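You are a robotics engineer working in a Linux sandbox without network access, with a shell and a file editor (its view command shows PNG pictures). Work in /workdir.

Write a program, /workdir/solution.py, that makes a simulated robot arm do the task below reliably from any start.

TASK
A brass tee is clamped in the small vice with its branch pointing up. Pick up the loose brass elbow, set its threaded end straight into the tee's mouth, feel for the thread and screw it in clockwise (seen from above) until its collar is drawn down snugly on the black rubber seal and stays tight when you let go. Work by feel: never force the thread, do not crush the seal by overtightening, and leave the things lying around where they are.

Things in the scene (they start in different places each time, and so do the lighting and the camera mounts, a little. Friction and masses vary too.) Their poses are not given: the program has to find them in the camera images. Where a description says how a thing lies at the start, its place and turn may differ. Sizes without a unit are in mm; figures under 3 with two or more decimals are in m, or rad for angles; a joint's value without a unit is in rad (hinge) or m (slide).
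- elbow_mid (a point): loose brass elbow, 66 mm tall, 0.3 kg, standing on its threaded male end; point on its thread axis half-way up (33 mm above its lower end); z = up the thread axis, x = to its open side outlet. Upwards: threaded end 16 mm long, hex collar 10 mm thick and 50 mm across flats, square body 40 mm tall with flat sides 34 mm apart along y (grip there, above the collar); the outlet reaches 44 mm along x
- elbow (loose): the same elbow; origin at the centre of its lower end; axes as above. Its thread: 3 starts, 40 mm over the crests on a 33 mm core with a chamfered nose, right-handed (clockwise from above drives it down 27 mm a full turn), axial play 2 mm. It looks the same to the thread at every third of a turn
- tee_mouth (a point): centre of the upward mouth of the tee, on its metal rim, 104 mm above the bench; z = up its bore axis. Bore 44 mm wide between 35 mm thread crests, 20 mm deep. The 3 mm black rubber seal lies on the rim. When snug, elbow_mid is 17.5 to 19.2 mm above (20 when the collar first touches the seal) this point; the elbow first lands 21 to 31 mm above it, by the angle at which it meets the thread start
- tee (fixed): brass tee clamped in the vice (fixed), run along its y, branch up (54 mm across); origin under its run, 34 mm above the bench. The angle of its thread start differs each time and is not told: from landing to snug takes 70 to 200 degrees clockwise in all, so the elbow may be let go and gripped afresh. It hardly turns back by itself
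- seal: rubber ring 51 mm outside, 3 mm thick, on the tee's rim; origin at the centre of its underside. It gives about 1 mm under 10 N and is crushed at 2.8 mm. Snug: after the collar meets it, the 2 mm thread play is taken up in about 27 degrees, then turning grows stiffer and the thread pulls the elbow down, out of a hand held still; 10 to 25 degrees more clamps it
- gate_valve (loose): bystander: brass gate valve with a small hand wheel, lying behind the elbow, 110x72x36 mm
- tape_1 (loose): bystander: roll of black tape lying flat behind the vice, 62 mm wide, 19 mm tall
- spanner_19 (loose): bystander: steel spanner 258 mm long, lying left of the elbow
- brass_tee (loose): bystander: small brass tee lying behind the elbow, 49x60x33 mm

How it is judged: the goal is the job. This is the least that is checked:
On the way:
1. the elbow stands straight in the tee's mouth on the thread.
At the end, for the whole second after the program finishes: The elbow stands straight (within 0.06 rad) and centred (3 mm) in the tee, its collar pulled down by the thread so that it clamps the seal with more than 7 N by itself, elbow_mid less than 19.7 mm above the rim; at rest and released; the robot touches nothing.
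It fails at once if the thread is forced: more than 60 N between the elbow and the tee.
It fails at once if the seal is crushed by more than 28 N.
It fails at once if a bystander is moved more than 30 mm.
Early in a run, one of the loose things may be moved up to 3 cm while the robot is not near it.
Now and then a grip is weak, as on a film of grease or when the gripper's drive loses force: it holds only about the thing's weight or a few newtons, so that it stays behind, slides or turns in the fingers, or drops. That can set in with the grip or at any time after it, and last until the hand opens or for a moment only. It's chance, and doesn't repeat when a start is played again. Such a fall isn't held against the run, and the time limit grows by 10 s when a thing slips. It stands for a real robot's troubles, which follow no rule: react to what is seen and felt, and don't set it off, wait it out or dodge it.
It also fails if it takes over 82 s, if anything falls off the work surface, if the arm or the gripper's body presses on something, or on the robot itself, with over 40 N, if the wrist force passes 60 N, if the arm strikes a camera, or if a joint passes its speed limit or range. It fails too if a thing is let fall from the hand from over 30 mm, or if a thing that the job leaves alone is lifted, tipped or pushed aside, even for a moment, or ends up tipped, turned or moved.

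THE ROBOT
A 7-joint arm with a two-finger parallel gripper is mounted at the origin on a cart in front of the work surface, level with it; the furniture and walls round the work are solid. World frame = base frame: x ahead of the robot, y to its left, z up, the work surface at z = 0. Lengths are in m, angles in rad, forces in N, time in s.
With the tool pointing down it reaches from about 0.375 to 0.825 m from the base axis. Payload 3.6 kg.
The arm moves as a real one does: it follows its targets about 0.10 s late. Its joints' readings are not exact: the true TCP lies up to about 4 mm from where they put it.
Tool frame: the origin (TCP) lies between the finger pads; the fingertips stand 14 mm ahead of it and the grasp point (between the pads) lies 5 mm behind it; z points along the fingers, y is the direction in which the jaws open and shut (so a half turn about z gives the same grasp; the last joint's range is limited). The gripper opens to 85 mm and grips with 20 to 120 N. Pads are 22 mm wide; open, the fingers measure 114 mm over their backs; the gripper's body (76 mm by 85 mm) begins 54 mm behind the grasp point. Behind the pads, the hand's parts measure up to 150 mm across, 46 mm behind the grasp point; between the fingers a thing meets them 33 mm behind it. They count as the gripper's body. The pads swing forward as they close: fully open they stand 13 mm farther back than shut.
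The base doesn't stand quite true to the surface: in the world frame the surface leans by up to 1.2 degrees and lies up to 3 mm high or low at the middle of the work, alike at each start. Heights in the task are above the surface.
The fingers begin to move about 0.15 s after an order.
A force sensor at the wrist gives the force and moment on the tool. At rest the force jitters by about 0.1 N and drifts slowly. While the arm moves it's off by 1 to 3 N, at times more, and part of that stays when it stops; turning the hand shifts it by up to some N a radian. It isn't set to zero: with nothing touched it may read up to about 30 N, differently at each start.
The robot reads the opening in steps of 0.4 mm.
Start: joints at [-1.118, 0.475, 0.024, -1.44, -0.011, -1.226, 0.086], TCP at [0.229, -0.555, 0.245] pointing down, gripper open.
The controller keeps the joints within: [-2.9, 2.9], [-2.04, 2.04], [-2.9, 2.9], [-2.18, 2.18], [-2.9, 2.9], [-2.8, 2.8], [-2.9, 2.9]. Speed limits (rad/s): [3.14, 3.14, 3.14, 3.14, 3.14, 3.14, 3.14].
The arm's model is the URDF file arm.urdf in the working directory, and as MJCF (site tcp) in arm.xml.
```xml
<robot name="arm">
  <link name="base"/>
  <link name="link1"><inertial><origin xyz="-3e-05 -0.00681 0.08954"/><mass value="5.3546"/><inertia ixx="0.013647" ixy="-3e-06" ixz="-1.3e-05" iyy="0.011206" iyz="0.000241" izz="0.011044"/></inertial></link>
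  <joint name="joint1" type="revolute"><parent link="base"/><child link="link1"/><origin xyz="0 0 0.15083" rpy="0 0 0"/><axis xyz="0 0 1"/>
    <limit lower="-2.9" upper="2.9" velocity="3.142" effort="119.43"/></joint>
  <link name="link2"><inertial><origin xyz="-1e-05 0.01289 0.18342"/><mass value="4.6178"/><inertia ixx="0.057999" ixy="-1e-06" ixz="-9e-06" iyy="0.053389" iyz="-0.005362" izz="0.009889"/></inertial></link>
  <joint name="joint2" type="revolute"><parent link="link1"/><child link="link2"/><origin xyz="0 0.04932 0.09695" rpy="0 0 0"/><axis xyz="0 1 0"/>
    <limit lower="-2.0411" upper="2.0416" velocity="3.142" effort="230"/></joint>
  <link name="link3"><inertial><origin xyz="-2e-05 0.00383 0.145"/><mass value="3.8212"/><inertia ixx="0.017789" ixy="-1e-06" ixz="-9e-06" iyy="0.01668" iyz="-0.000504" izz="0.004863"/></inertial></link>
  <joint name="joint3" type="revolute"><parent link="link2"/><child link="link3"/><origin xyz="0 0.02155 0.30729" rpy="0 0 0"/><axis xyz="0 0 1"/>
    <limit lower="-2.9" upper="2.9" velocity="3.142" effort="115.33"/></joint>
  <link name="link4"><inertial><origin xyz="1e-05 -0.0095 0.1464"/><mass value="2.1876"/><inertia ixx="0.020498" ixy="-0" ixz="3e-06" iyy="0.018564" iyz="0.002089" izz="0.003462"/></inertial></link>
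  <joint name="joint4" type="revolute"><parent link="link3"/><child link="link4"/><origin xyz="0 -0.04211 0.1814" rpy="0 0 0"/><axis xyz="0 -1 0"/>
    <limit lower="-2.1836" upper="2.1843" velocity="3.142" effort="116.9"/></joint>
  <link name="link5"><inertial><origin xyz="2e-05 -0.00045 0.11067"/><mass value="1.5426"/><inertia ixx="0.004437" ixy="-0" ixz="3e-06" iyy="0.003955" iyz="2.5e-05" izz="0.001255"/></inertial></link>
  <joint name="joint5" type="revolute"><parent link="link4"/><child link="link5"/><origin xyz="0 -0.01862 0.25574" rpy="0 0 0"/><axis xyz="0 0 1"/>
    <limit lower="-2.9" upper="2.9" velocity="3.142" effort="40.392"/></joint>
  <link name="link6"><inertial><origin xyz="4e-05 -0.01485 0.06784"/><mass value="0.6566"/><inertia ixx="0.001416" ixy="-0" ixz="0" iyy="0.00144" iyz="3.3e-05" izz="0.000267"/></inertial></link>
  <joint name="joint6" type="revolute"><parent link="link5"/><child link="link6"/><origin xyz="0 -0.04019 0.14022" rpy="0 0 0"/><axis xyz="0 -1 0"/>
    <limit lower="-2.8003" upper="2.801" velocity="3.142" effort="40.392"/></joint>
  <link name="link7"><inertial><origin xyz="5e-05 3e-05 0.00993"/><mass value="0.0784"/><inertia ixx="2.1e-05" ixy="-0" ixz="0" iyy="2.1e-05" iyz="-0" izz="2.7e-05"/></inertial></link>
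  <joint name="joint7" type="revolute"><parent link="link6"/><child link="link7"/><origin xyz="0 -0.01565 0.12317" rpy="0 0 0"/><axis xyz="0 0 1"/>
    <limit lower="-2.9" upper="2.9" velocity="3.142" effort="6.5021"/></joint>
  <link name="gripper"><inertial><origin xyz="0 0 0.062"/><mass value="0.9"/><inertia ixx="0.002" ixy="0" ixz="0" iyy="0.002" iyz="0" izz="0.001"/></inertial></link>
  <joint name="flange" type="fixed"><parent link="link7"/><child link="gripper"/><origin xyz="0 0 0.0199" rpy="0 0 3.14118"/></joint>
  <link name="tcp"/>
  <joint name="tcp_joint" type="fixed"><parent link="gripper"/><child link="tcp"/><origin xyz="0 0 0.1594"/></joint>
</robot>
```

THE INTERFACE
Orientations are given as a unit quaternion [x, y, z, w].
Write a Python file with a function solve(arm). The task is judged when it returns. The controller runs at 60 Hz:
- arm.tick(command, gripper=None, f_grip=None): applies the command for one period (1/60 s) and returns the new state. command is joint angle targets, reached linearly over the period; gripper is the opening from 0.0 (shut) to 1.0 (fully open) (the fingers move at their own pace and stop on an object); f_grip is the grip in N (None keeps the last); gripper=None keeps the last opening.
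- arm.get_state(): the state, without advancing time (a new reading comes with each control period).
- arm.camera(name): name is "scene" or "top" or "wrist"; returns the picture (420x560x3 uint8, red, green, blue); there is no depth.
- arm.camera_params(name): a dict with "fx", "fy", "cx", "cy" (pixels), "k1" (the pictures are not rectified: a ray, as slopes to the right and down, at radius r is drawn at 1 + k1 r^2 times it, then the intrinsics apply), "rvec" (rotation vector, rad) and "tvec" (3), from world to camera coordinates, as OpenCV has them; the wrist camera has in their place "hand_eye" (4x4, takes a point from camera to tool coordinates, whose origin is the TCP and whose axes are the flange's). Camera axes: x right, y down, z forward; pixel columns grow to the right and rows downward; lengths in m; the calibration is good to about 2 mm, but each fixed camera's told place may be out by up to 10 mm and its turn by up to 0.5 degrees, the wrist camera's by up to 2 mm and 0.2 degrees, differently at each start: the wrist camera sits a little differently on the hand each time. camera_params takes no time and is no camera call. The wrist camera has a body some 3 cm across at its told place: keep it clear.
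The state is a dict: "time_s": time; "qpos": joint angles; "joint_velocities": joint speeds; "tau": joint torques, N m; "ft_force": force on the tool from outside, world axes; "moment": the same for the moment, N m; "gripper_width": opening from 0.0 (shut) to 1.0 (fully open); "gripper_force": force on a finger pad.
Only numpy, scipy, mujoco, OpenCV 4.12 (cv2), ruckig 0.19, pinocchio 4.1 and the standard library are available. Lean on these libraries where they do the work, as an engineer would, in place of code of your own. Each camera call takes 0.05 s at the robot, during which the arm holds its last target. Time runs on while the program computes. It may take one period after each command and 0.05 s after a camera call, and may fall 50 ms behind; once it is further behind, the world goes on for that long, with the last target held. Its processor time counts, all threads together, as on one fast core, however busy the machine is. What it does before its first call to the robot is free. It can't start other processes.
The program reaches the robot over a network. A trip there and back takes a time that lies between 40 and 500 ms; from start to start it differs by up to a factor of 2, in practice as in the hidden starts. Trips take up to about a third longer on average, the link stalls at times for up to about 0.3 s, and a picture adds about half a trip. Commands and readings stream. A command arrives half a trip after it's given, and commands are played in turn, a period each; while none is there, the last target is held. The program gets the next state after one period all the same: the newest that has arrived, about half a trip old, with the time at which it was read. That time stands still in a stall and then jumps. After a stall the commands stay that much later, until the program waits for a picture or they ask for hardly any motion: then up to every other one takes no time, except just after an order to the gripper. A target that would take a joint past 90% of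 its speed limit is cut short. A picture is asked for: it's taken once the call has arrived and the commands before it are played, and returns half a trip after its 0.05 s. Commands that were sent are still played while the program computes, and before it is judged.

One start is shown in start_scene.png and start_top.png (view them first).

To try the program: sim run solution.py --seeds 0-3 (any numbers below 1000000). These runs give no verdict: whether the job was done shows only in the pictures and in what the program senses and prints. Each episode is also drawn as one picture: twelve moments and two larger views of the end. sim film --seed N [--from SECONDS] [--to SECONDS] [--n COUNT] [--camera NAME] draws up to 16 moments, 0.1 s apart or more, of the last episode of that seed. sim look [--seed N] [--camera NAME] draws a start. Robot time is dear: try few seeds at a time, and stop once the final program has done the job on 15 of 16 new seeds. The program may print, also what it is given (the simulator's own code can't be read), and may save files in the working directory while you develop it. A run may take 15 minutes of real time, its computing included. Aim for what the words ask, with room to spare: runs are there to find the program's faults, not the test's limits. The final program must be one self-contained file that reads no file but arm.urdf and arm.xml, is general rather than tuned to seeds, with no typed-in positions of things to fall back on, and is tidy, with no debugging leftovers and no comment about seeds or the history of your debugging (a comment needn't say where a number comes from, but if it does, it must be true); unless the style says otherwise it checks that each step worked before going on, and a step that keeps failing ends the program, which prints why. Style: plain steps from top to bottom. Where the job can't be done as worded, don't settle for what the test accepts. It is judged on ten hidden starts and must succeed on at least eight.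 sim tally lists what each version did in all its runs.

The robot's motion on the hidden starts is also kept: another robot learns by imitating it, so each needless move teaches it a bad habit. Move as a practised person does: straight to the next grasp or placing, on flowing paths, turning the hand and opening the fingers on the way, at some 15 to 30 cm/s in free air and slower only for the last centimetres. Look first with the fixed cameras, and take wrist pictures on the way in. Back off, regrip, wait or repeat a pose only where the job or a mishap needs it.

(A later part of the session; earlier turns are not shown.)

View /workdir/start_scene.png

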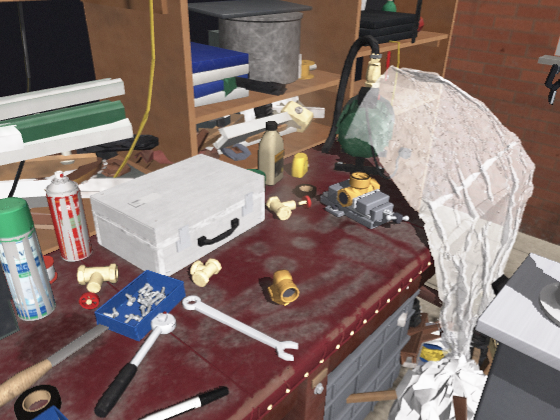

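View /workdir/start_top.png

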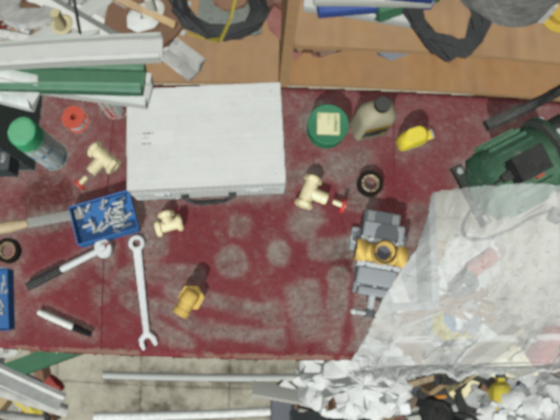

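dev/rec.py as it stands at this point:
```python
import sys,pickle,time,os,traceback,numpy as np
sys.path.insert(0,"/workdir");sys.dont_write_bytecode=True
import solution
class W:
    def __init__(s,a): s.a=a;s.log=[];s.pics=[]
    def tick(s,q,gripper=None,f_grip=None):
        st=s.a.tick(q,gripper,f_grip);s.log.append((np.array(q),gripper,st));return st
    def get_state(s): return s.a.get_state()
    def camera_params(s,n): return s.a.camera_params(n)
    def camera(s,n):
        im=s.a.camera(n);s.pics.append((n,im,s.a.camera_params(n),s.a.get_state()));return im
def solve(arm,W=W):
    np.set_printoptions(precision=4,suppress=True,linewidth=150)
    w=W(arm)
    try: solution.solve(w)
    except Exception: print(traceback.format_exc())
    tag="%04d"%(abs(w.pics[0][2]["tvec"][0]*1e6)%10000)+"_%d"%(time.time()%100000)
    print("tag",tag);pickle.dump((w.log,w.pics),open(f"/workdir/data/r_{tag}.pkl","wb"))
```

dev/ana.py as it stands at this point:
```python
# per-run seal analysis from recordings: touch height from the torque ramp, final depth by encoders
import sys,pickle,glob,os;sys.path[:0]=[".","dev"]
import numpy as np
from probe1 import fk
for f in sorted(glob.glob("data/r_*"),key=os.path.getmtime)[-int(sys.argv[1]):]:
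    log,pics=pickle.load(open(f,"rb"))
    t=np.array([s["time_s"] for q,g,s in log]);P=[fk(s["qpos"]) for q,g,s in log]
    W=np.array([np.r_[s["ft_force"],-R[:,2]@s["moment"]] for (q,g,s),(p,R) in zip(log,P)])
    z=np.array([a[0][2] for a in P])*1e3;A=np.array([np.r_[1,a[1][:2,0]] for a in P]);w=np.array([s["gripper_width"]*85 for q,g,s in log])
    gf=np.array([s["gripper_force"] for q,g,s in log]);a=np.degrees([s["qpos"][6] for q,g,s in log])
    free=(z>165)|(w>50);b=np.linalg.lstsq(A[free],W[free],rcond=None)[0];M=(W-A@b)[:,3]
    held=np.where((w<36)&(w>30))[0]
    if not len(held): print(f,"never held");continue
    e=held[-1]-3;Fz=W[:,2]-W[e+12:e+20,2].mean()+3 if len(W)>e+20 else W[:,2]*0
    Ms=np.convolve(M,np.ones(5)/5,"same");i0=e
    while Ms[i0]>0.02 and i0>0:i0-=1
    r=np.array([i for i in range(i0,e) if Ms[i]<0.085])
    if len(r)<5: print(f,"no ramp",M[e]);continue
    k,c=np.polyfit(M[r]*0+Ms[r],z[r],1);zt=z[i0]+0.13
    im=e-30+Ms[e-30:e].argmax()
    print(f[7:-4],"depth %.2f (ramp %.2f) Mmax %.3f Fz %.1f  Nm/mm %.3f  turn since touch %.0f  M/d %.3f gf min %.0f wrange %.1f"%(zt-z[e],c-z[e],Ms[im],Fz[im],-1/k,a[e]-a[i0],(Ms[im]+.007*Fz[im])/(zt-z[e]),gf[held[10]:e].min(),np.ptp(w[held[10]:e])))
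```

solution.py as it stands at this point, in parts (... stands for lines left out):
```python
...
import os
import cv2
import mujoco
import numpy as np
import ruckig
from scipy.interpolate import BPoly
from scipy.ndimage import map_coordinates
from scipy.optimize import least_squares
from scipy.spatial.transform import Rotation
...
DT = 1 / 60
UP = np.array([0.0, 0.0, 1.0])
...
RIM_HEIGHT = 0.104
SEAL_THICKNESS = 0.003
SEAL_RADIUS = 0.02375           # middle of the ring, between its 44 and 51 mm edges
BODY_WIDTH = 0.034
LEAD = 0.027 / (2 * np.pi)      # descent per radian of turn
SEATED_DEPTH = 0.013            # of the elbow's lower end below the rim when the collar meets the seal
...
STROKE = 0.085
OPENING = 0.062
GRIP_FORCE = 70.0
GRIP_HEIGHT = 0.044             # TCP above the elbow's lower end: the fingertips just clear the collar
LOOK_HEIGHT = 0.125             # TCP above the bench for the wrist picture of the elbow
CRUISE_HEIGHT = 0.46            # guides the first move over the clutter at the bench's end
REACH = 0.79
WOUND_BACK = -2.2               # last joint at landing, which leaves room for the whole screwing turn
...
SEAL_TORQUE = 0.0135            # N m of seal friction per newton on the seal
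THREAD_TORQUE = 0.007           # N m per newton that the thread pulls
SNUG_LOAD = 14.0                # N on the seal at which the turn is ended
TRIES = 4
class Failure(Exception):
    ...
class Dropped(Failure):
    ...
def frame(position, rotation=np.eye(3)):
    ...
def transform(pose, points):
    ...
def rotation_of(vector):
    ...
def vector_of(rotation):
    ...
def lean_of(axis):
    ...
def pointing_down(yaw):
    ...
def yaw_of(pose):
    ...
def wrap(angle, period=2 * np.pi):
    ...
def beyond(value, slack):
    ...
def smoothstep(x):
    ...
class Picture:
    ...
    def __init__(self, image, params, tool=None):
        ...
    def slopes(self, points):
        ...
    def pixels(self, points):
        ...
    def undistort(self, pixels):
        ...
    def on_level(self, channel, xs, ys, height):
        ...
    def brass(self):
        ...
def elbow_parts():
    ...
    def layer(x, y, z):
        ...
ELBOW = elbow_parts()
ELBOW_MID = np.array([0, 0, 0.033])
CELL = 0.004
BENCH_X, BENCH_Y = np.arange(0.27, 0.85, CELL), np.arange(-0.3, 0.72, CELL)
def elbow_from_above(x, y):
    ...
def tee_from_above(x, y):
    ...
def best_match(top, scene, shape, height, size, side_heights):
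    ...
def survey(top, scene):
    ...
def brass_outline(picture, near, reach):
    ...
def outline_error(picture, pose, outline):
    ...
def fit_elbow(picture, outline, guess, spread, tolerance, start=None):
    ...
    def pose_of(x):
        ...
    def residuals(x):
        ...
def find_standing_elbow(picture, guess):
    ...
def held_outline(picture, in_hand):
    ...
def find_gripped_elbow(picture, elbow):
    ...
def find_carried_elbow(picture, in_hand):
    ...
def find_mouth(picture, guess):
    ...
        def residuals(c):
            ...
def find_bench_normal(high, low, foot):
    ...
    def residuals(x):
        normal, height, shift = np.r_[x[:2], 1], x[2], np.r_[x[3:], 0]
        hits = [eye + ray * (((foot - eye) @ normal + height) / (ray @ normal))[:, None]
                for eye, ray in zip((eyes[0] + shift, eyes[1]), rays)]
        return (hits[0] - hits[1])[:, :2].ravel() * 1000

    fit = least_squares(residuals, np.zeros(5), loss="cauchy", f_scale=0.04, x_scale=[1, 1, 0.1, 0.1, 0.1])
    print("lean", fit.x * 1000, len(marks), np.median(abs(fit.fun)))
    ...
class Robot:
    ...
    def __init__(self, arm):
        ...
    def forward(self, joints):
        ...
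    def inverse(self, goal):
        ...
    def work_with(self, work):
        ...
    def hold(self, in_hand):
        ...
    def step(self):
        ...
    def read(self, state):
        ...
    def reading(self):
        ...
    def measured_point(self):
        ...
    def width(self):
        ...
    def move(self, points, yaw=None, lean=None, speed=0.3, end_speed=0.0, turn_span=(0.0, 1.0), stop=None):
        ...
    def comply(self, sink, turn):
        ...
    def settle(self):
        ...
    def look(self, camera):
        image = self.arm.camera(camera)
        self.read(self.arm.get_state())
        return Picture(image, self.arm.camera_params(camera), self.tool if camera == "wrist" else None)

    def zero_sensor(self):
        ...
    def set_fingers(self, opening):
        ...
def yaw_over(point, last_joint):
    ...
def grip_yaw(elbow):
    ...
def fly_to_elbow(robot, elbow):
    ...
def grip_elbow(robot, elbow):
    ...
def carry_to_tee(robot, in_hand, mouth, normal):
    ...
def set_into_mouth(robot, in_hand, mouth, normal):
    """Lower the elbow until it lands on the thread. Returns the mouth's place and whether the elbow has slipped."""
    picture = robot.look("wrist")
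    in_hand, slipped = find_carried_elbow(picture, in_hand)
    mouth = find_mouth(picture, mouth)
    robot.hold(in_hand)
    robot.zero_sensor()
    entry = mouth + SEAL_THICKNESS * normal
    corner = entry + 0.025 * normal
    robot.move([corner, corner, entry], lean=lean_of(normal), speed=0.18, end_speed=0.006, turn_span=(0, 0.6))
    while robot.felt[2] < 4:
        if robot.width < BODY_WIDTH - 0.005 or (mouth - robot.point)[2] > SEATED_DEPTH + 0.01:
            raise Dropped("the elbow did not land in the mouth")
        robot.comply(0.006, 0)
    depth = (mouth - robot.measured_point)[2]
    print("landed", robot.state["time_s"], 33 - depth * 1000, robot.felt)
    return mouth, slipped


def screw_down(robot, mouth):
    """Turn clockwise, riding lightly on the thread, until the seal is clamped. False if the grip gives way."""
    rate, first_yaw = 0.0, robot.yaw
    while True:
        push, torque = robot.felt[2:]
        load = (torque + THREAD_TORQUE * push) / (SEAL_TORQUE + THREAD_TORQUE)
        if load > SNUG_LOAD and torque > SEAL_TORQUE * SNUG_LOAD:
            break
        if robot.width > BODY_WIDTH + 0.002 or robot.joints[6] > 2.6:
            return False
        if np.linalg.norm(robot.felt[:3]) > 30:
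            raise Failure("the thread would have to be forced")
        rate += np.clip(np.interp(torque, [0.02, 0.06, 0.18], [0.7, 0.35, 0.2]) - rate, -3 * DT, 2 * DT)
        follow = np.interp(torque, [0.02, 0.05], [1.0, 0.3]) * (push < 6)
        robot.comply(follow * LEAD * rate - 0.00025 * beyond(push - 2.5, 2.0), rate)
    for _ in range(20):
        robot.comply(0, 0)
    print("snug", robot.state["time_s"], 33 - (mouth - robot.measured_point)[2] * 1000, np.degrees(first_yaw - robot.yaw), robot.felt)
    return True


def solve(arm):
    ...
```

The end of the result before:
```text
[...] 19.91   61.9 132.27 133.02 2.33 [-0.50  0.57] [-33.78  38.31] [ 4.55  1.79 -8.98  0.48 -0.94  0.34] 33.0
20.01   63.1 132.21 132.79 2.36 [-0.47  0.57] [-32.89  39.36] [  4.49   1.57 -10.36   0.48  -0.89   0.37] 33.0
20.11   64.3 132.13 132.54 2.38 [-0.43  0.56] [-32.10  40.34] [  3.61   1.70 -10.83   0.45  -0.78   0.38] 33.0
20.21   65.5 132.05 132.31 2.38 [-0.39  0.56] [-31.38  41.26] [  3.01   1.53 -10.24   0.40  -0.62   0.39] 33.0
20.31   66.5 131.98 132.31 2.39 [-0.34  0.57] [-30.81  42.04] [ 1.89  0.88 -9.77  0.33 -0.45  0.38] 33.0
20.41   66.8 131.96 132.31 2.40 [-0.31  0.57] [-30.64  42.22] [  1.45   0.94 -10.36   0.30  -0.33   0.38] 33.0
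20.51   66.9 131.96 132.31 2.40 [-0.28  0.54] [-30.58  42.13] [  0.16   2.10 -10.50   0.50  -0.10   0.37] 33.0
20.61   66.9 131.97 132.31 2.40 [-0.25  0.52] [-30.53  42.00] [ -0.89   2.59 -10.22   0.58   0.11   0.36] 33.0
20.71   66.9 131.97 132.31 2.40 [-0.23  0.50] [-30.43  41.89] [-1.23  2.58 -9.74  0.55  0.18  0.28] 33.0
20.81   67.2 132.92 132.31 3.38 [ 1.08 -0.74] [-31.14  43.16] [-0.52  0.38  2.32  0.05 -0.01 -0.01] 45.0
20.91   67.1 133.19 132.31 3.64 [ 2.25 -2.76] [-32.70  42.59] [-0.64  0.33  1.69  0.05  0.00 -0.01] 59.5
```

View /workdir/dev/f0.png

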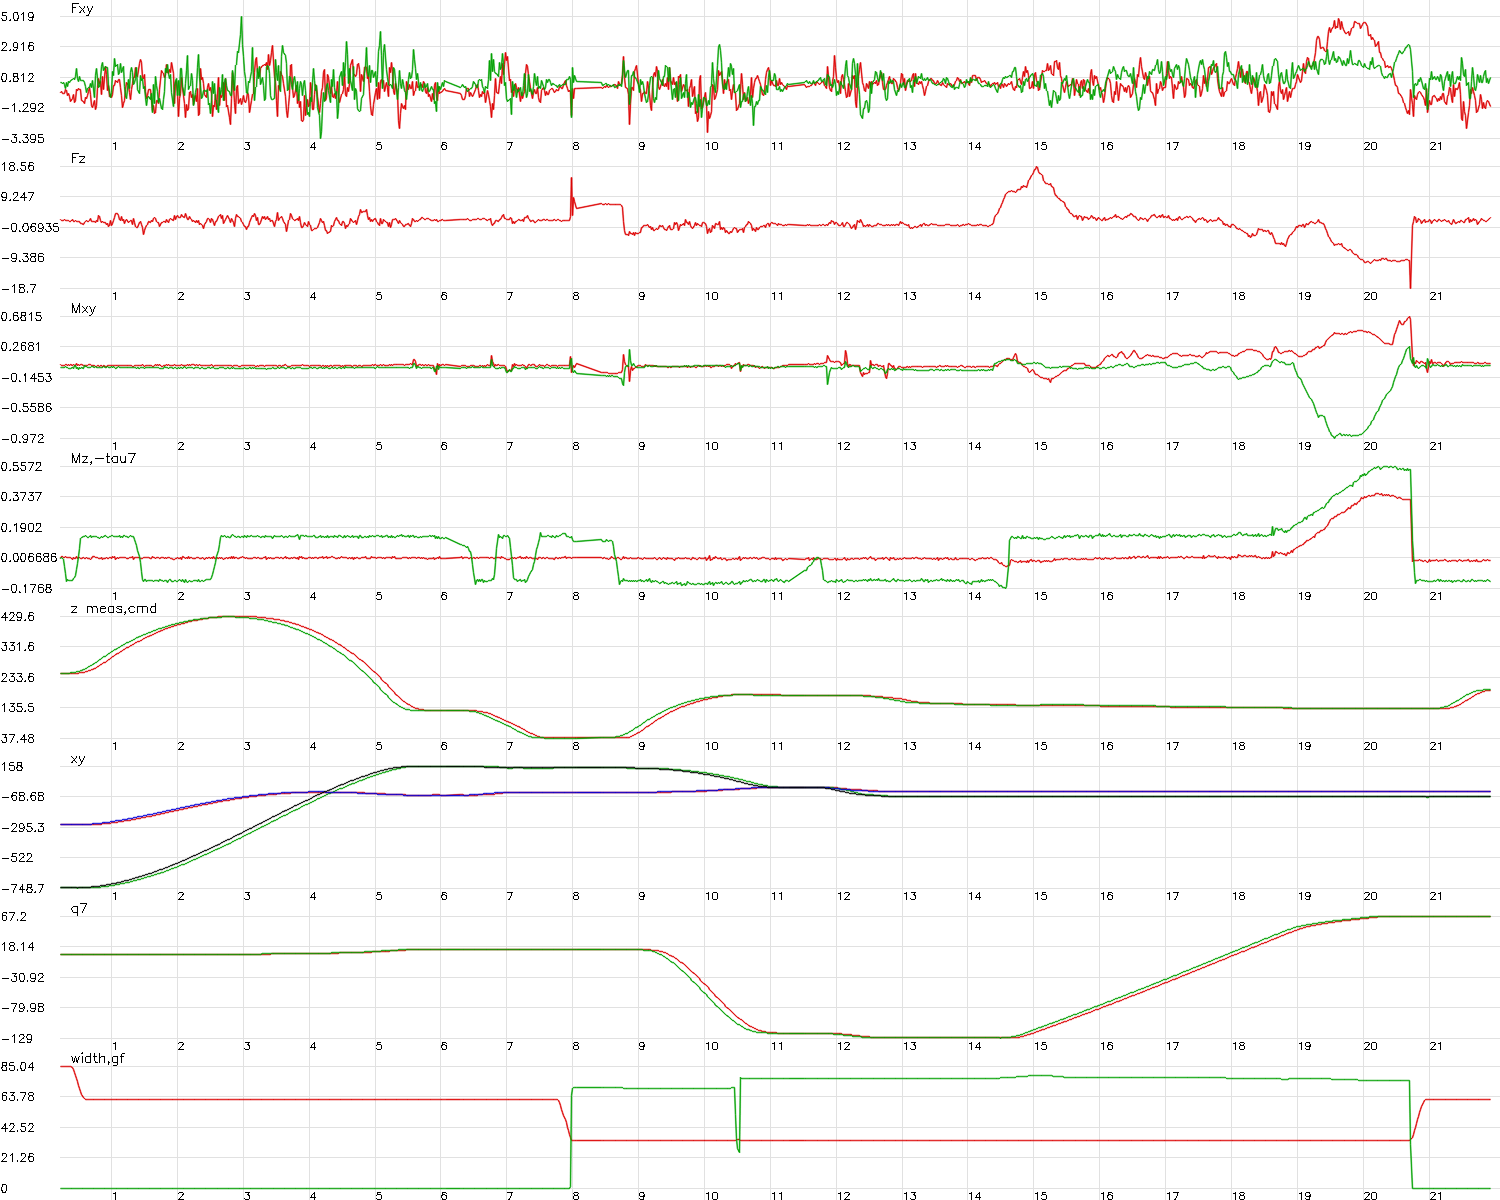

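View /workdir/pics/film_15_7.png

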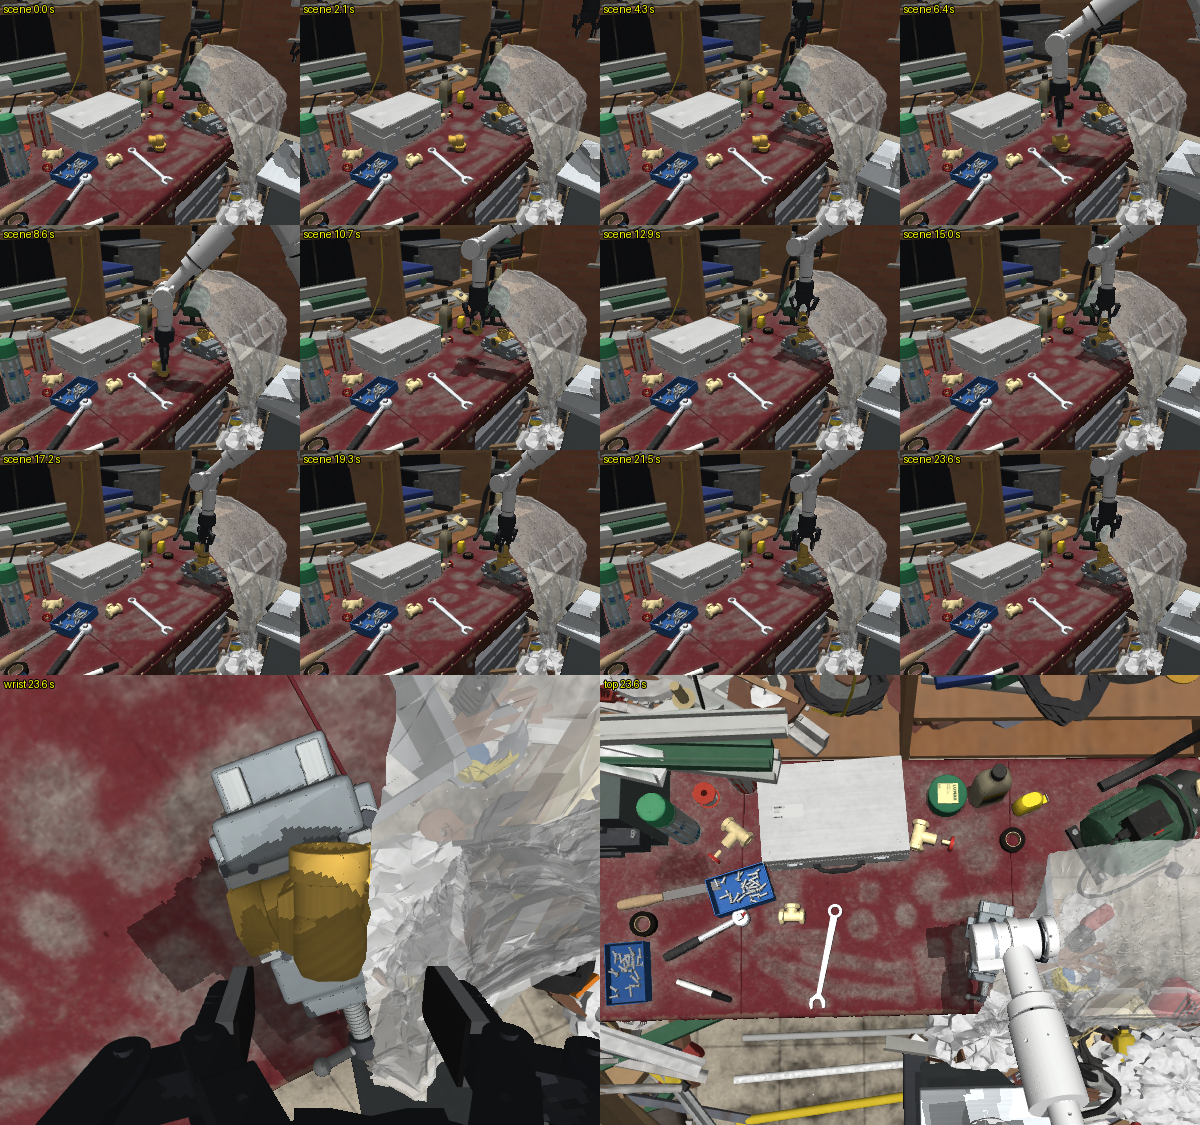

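```bash
cd /workdir; python - <<'E'
s=open("solution.py").read()
s=s.replace('''        normal, height, shift = np.r_[x[:2], 1], x[2], np.r_[x[3:], 0]
        hits = [eye + ray * (((foot - eye) @ normal + height) / (ray @ normal))[:, None]
                for eye, ray in zip((eyes[0] + shift, eyes[1]), rays)]
        return (hits[0] - hits[1])[:, :2].ravel() * 1000

    fit = least_squares(residuals, np.zeros(5), loss="cauchy", f_scale=0.04, x_scale=[1, 1, 0.1, 0.1, 0.1])
''','''        normal, height, slip = np.r_[x[:2], 1], x[2], frame([*x[3:5], 0], rotation_of(x[5] * UP))
        hits = [eye - foot + ray * (((foot - eye) @ normal + height) / (ray @ normal))[:, None]
                for eye, ray in zip(eyes, rays)]
        return (transform(slip, hits[0]) - hits[1])[:, :2].ravel() * 1000

    fit = least_squares(residuals, np.zeros(6), loss="cauchy", f_scale=0.04, x_scale="jac", ftol=1e-4)
''')
open("solution.py","w").write(s)
E
cat > dev/t5.py <<'E'
exec(open("dev/t3.py").read().split("for f,e")[0])
import os,io,contextlib
for f in sorted(glob.glob("data/r_*"),key=os.path.getmtime)[-7:]:
    log,pics=pickle.load(open(f,"rb"));print(f);T=np.array([s["time_s"] for q,g,s in log])
    for fr in (0,.35,.5,.7,1):
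        p=[]
        for x in (pics[2],pics[3]):
            b=log[np.where(T<x[3]["time_s"]-.01)[0][-1]][2]
            p.append(P(x[1],{"qpos":b["qpos"]*(1-fr)+fr*x[3]["qpos"]},x[2]))
        with contextlib.redirect_stdout(io.StringIO()):
            e,_=survey(Picture(pics[0][1],pics[0][2]),Picture(pics[1][1],pics[1][2]));e=find_standing_elbow(p[0],e)
        t=time.time();find_bench_normal(*p,e[:3,3])
    print(time.time()-t)
E
OMP_NUM_THREADS=1 python dev/t5.py
```

```text
data/r_7213_17203.pkl
lean [ 4.12 15.32  1.61 -0.1   0.34  0.42] 428 0.02137341064983346
lean [ 4.14 15.42  1.68 -0.01  0.21  0.13] 428 0.022099451281402255
lean [ 4.17 15.43  1.7   0.03  0.16  0.01] 430 0.02186749153661703
lean [ 4.25 15.35  1.73  0.09  0.08 -0.15] 427 0.022368625329567682
lean [ 4.28 15.2   1.75  0.17 -0.03 -0.36] 431 0.021910826953292287
0.05549192428588867
data/r_7802_17207.pkl
lean [ 3.21 16.08  2.36 -0.11  0.48  0.56] 436 0.028712861990706426
lean [ 3.05 15.82  2.31 -0.04  0.34  0.45] 437 0.028367116272935353
lean [ 3.08 15.73  2.28 -0.02  0.28  0.39] 434 0.027387812523959817
lean [ 3.13 15.59  2.25  0.02  0.19  0.31] 436 0.027948100487808908
lean [ 2.85 15.69  2.2   0.07  0.07  0.19] 435 0.026394287003628225
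0.05951285362243652
data/r_4063_17207.pkl
lean [ 3.12 15.33  0.96 -0.45  0.58  1.28] 397 0.03326906024868695
lean [ 2.9  15.04  1.05 -0.27  0.37  0.96] 388 0.033699588901526384
lean [ 2.73 15.09  1.06 -0.19  0.28  0.79] 390 0.034259947945751434
lean [ 2.51 15.04  1.09 -0.08  0.15  0.58] 394 0.03326596606271354
lean [ 2.   14.95  1.14  0.08 -0.05  0.15] 395 0.03257633320638553
0.05938839912414551
data/r_7078_17560.pkl
lean [ 4.17 17.53  0.77 -0.01  0.25  0.12] 427 0.03772752078296318
lean [ 3.46 16.43  1.   -0.15  0.51  0.69] 426 0.034615540635558883
lean [ 3.42 16.75  1.13 -0.21  0.64  0.92] 428 0.03586917901025888
lean [ 0.    0.   -0.   -0.    0.77  0.  ] 436 0.1563347820094825
lean [ 0.   -0.   -0.   -0.    0.77 -0.  ] 436 0.3019874329342545
0.057419776916503906
data/r_7802_17562.pkl
lean [ 2.81 15.99  1.98 -0.08  0.21  0.03] 436 0.025854062345259665
lean [ 2.7  16.11  2.23 -0.1   0.45  0.49] 446 0.0246401539422611
lean [ 2.52 15.95  2.36 -0.1   0.55  0.69] 446 0.025330863234043766
lean [ 2.79 15.79  2.55 -0.11  0.7   0.98] 440 0.02714953596791303
lean [ 2.68 15.75  2.77 -0.13  0.9   1.38] 446 0.027028251417010596
0.057375431060791016
data/r_7213_17562.pkl
lean [ 3.83 15.32  1.42 -0.09  0.27  0.35] 452 0.021528907589447432
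lean [ 3.82 15.12  1.62 -0.13  0.4   0.59] 451 0.02019780227909343
lean [ 3.89 15.02  1.7  -0.15  0.45  0.7 ] 453 0.01970121184459439
lean [-0.    0.   -0.   -0.75  0.   -0.  ] 456 0.4674312899072518
lean [ 0.    0.   -0.   -0.75  0.   -0.  ] 451 0.43743489886553455
0.05721282958984375
data/r_4063_17565.pkl
lean [ 2.54 14.2   0.71 -0.   -0.06  0.16] 435 0.032730179886808486
lean [ 2.67 14.06  0.98 -0.15  0.23  0.7 ] 436 0.03351054033675846
lean [ 2.67 14.04  1.08 -0.21  0.35  0.94] 433 0.03286391386774813
lean [ 2.69 14.01  1.23 -0.29  0.51  1.22] 438 0.03331494373735985
lean [ 2.8  13.82  1.44 -0.4   0.76  1.67] 433 0.03291140359977518
0.06567931175231934
```

```bash
cd /workdir; python - <<'E'
s=open("solution.py").read()
s=s.replace('''        return (transform(slip, hits[0]) - hits[1])[:, :2].ravel() * 1000

    fit = least_squares(residuals, np.zeros(6), loss="cauchy", f_scale=0.04, x_scale="jac", ftol=1e-4)
    print("lean", fit.x * 1000, len(marks), np.median(abs(fit.fun)))
    normal = np.r_[fit.x[:2], 1]
''','''        return (transform(slip, hits[0]) - hits[1])[:, :2].ravel() * 1000

    x = np.zeros(6)
    for tolerance in (0.5, 0.04):
        fit = least_squares(residuals, x, loss="soft_l1" if tolerance > 0.1 else "cauchy", f_scale=tolerance, max_nfev=25)
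        x = fit.x
    print("lean", fit.x * 1000, len(marks), np.median(abs(fit.fun)))
    normal = np.r_[fit.x[:2], 1]
''')
s=s.replace('''        image = self.arm.camera(camera)
        self.read(self.arm.get_state())
        return Picture(image, self.arm.camera_params(camera), self.tool if camera == "wrist" else None)
''','''        before = self.state["qpos"]
        image = self.arm.camera(camera)
        self.read(self.arm.get_state())
        tool = self.forward((before + self.state["qpos"]) / 2) if camera == "wrist" else None
        return Picture(image, self.arm.camera_params(camera), tool)
''')
a=s.index("def screw_down");
s=s[:a]+'''def screw_down(robot, mouth, seat_only):
    """Turn clockwise, riding lightly on the thread, until the seal is clamped. False if the grip gives way."""
    rate, first_yaw = 0.0, robot.yaw
    while True:
        push, torque = robot.felt[2:]
        load = (torque + THREAD_TORQUE * min(push, 0)) / (SEAL_TORQUE + THREAD_TORQUE)
        if load > SNUG_LOAD:
            break
        if robot.width > BODY_WIDTH + 0.001 or (seat_only and torque > 0.05):
            return False
        if robot.joints[6] > 2.6:
            raise Failure("the elbow turns without growing snug")
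        if np.linalg.norm(robot.felt[:3]) > 35:
            raise Failure("the thread would have to be forced")
        rate += np.clip(np.interp(torque, [0.02, 0.06, 0.18], [0.7, 0.35, 0.2]) - rate, -3 * DT, 2 * DT)
        follow = np.interp(torque, [0.02, 0.05], [1.0, 0.3])
        robot.comply(follow * LEAD * rate - 0.0002 * beyond(push - 3, 4.0), rate)
    for _ in range(12):
        robot.comply(0, 0)
    print("snug", robot.state["time_s"], 33 - (mouth - robot.measured_point)[2] * 1000, np.degrees(first_yaw - robot.yaw), robot.felt)
    return True


def regrip(robot, mouth, normal):
    """Let the elbow settle square in the tee, and grip it afresh."""
    robot.settle()
    overrun = np.arcsin(np.clip((robot.width - BODY_WIDTH + 0.001) / 0.022, 0, 0.7))
    depth = np.clip((mouth - robot.measured_point)[2], 0.002, SEATED_DEPTH)
    grip = mouth + (GRIP_HEIGHT + 0.002 - depth) * normal
    robot.set_fingers(BODY_WIDTH + 0.016)
    robot.work_with(np.eye(4))
    robot.move([grip], robot.yaw + overrun, lean_of(normal), speed=0.1)
    robot.set_fingers(0.0)
    robot.work_with(frame((GRIP_HEIGHT + 0.002) * UP))
    print("regrip", robot.state["time_s"], overrun, robot.width, robot.felt)


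def solve(arm):
    robot = Robot(arm)
    elbow, mouth = survey(robot.look("top"), robot.look("scene"))
    fly_to_elbow(robot, elbow)
    in_hand, normal = grip_elbow(robot, elbow)
    carry_to_tee(robot, in_hand, mouth, normal)
    mouth, slipped = set_into_mouth(robot, in_hand, mouth, normal)
    for _ in range(TRIES):
        if screw_down(robot, mouth, slipped):
            break
        regrip(robot, mouth, normal)
        slipped = False
    robot.set_fingers(OPENING)
    robot.move([robot.point + 0.06 * normal], speed=0.2)
'''
s=s.replace('''    depth = (mouth - robot.measured_point)[2]
''','''    robot.point = robot.point + normal * (normal @ (robot.measured_point - robot.point))
    depth = (mouth - robot.measured_point)[2]
''')
open("solution.py","w").write(s)
s=open("dev/ana.py").read()
s=s.replace('    print(f[7:-4],"depth','    pl=[i for i in range(i0,im) if 0.15<Ms[i]<Ms[im]-.02];Fs=np.convolve(Fz,np.ones(5)/5,"same");kk=np.polyfit(a[pl],(Ms+.007*Fs)[pl],1)[0]/.75 if len(pl)>5 else 0\n    print(f[7:-4],"k %.4f"%kk,"depth')
open("dev/ana.py","w").write(s)
E
cat > dev/drop.py <<'E'
# development only: opens the fingers in mid carry to see how the elbow comes to rest
import sys;sys.path[:0]=["/workdir","/workdir/dev"]
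import rec,solution,numpy as np
from solution import *
def run(arm):
    robot = Robot(arm)
    elbow, mouth = survey(robot.look("top"), robot.look("scene"))
    fly_to_elbow(robot, elbow)
    in_hand, normal = grip_elbow(robot, elbow)
    arm.n=int(np.random.default_rng().integers(40,125));print("drop at",arm.n)
    try: carry_to_tee(robot, in_hand, mouth, normal)
    except Dropped: pass
    robot.work_with(np.eye(4));robot.opening=STROKE
    robot.move([np.r_[robot.point[:2],.19]]);robot.settle()
    for i in range(60):robot.step()
    robot.look("wrist");robot.look("top");robot.look("scene")
class W(rec.W):
    n=None
    def tick(s,q,gripper=None,f_grip=None):
        if s.n is not None:
            s.n-=1
            if -12<s.n<0:gripper=37/85
        return super().tick(q,gripper,f_grip)
solution.solve=run
def solve(arm): rec.solve(arm,W)
E
sim run dev/rec.py --seeds 8-11; python dev/ana.py 4; sim run dev/drop.py --seeds 0-3 | grep -E "tag|drop|seed|Err"
```

```text
seed 8: ran (25.15 s, 0.62 s of it while the program computed)
  peaks (forces smoothed over 0.04 s; joint_speed as a share of its limit): {'wrist_N': 35.55, 'joint_speed': 0.24}
  printed:
    survey 0.77493364 [0.406 0.44  0.04 ] 1.5707963267948966 0.6808162 [0.654 0.04  0.085]
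    standing [ 0.4197  0.4442 -0.0058] 1.5352721115191135 1.0 0.2073226404941112
    lean [-1.5222 15.7927  1.7746 -0.4431  0.4742  0.6093] 338 0.02919354043025811
    gripped [ 0.0002 -0.0011  0.0427] [ 0.0181 -0.     -0.9998] 229 0.9170305676855895 0.3181062010546206
    carried [[-0.0061 -0.      1.    ]
     [ 0.0002  0.     -0.0004]] 191 200 351
    mouth [0.6536 0.0468 0.1038] 0.62624365 96 92 0.10624496746871291
    landed 16.6 28.54865179014508 [-0.3439 -0.0723  4.2808 -0.0082]
    snug 22.3667 19.27956703623501 157.96345001855127 [  2.5078   4.1539 -30.6236   0.5243]
    tag 8185_17830
seed 9: ran (23.39 s, 0.64 s of it while the program computed)
  peaks (forces smoothed over 0.04 s; joint_speed as a share of its limit): {'wrist_N': 33.61, 'joint_speed': 0.49}
  printed:
    survey 0.84311396 [0.474 0.4   0.04 ] 1.0471975511965976 0.6587119 [0.57  0.112 0.085]
    standing [ 0.4813  0.4033 -0.0054] 1.005374506772137 1.0 0.2738661521063729
    lean [ 0.0968 14.4025  1.9478 -0.4088  0.3084  0.6222] 343 0.02310405432515844
    gripped [-0.0006  0.0005  0.0429] [ 0.0142 -0.     -0.9999] 234 0.8931623931623932 0.2775115455255516
    carried [[-0.0046  0.      1.    ]
     [ 0.0003 -0.     -0.0001]] 188 191 676
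    mouth [0.5602 0.1083 0.1036] 0.44531396 96 91 0.0987640315763174
    landed 15.7333 25.70319610953092 [0.0576 0.3778 4.5378 0.0025]
    snug 20.6167 18.831237293684282 123.03783310837036 [  4.4942  -2.6777 -24.6176   0.4956]
    tag 7007_17826
seed 10: ran (22.95 s, 0.51 s of it while the program computed)
  peaks (forces smoothed over 0.04 s; joint_speed as a share of its limit): {'wrist_N': 36.19, 'joint_speed': 0.37}
  printed:
    survey 0.8321957 [0.466 0.38  0.04 ] 1.308996938995747 0.630762 [0.598 0.06  0.085]
    standing [ 0.466   0.3518 -0.0056] 1.237461872920607 1.0 0.18177710431576766
    lean [ 4.4611 14.1494  1.1133 -0.2553  0.4927  0.7447] 454 0.034767977995406235
    gripped [ 0.0002 -0.0016  0.043 ] [ 0.0169  0.     -0.9999] 238 0.9033613445378151 0.3978815567270333
    carried [[-0.0092 -0.      1.    ]
     [ 0.0004 -0.     -0.0004]] 184 197 345
    mouth [0.5973 0.054  0.103 ] 0.6529121 96 94 0.12705303349900762
    landed 16.0833 23.271802047084023 [-0.0656 -0.2307  4.2157 -0.0204]
    snug 20.2 18.662553630448272 93.90906654631941 [  0.2477  -0.4536 -22.0971   0.4709]
    tag 2401_17825
seed 11: ran (22.89 s, 0.62 s of it while the program computed)
  peaks (forces smoothed over 0.04 s; joint_speed as a share of its limit): {'wrist_N': 17.26, 'joint_speed': 0.25}
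  printed:
    survey 0.89073324 [0.478 0.228 0.04 ] 1.832595714594046 0.40762272 [ 0.462 -0.02   0.085]
    standing [ 0.4811  0.252  -0.0035] 1.8603899038273553 1.0 0.2386664275738963
    lean [-0.0244 14.9367  1.0401 -0.2966  0.46    0.7049] 490 0.02299987342278126
    gripped [-0.0003  0.0001  0.0437] [ 0.014  -0.     -0.9999] 244 0.8647540983606558 0.3074951983187438
    carried [[-0.0099 -0.      1.    ]
     [ 0.0003  0.     -0.0002]] 173 171 328
    mouth [ 0.4715 -0.0219  0.1035] 0.520161 82 76 0.10650752553243055
    landed 14.025 31.331225592391803 [-0.4394  0.4082  4.4136 -0.0128]
    snug 20.15 19.437071742453128 189.6137644669536 [ 0.0853  7.0136 -5.4626  0.3613]
    tag 9674_17825
seed 8 drawn, picture: /workdir/pics/film_19_8.png
seed 9 drawn, picture: /workdir/pics/film_19_9.png
seed 10 drawn, picture: /workdir/pics/film_19_10.png
seed 11 drawn, picture: /workdir/pics/film_19_11.png
4 run
9674_17825 k 0.0205 depth 2.77 (ramp 2.83) Mmax 0.382 Fz -5.4  Nm/mm 0.043  turn since touch 41  M/d 0.124 gf min 70 wrange 0.0
2401_17825 k 0.0152 depth 1.12 (ramp 1.11) Mmax 0.533 Fz -31.3  Nm/mm 0.104  turn since touch 49  M/d 0.281 gf min 70 wrange 0.0
7007_17826 k 0.0220 depth 1.15 (ramp 1.22) Mmax 0.523 Fz -28.4  Nm/mm 0.087  turn since touch 48  M/d 0.282 gf min 70 wrange 0.0
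8185_17830 k 0.0148 depth 1.04 (ramp 1.04) Mmax 0.529 Fz -31.0  Nm/mm 0.137  turn since touch 46  M/d 0.302 gf min 70 wrange 0.0
seed 0: ran (13.97 s, 0.36 s of it while the program computed)
    drop at 48
    tag 6536_17905
seed 1: ran (14.47 s, 0.39 s of it while the program computed)
    drop at 80
    tag 5259_17898
seed 2: ran (13.92 s, 0.39 s of it while the program computed)
    drop at 43
    tag 3764_17905
seed 3: ran (14.32 s, 0.33 s of it while the program computed)
    drop at 106
    tag 8047_17908
seed 0 drawn, picture: /workdir/pics/film_23_0.png
seed 1 drawn, picture: /workdir/pics/film_23_1.png
seed 2 drawn, picture: /workdir/pics/film_23_2.png
seed 3 drawn, picture: /workdir/pics/film_23_3.png
```

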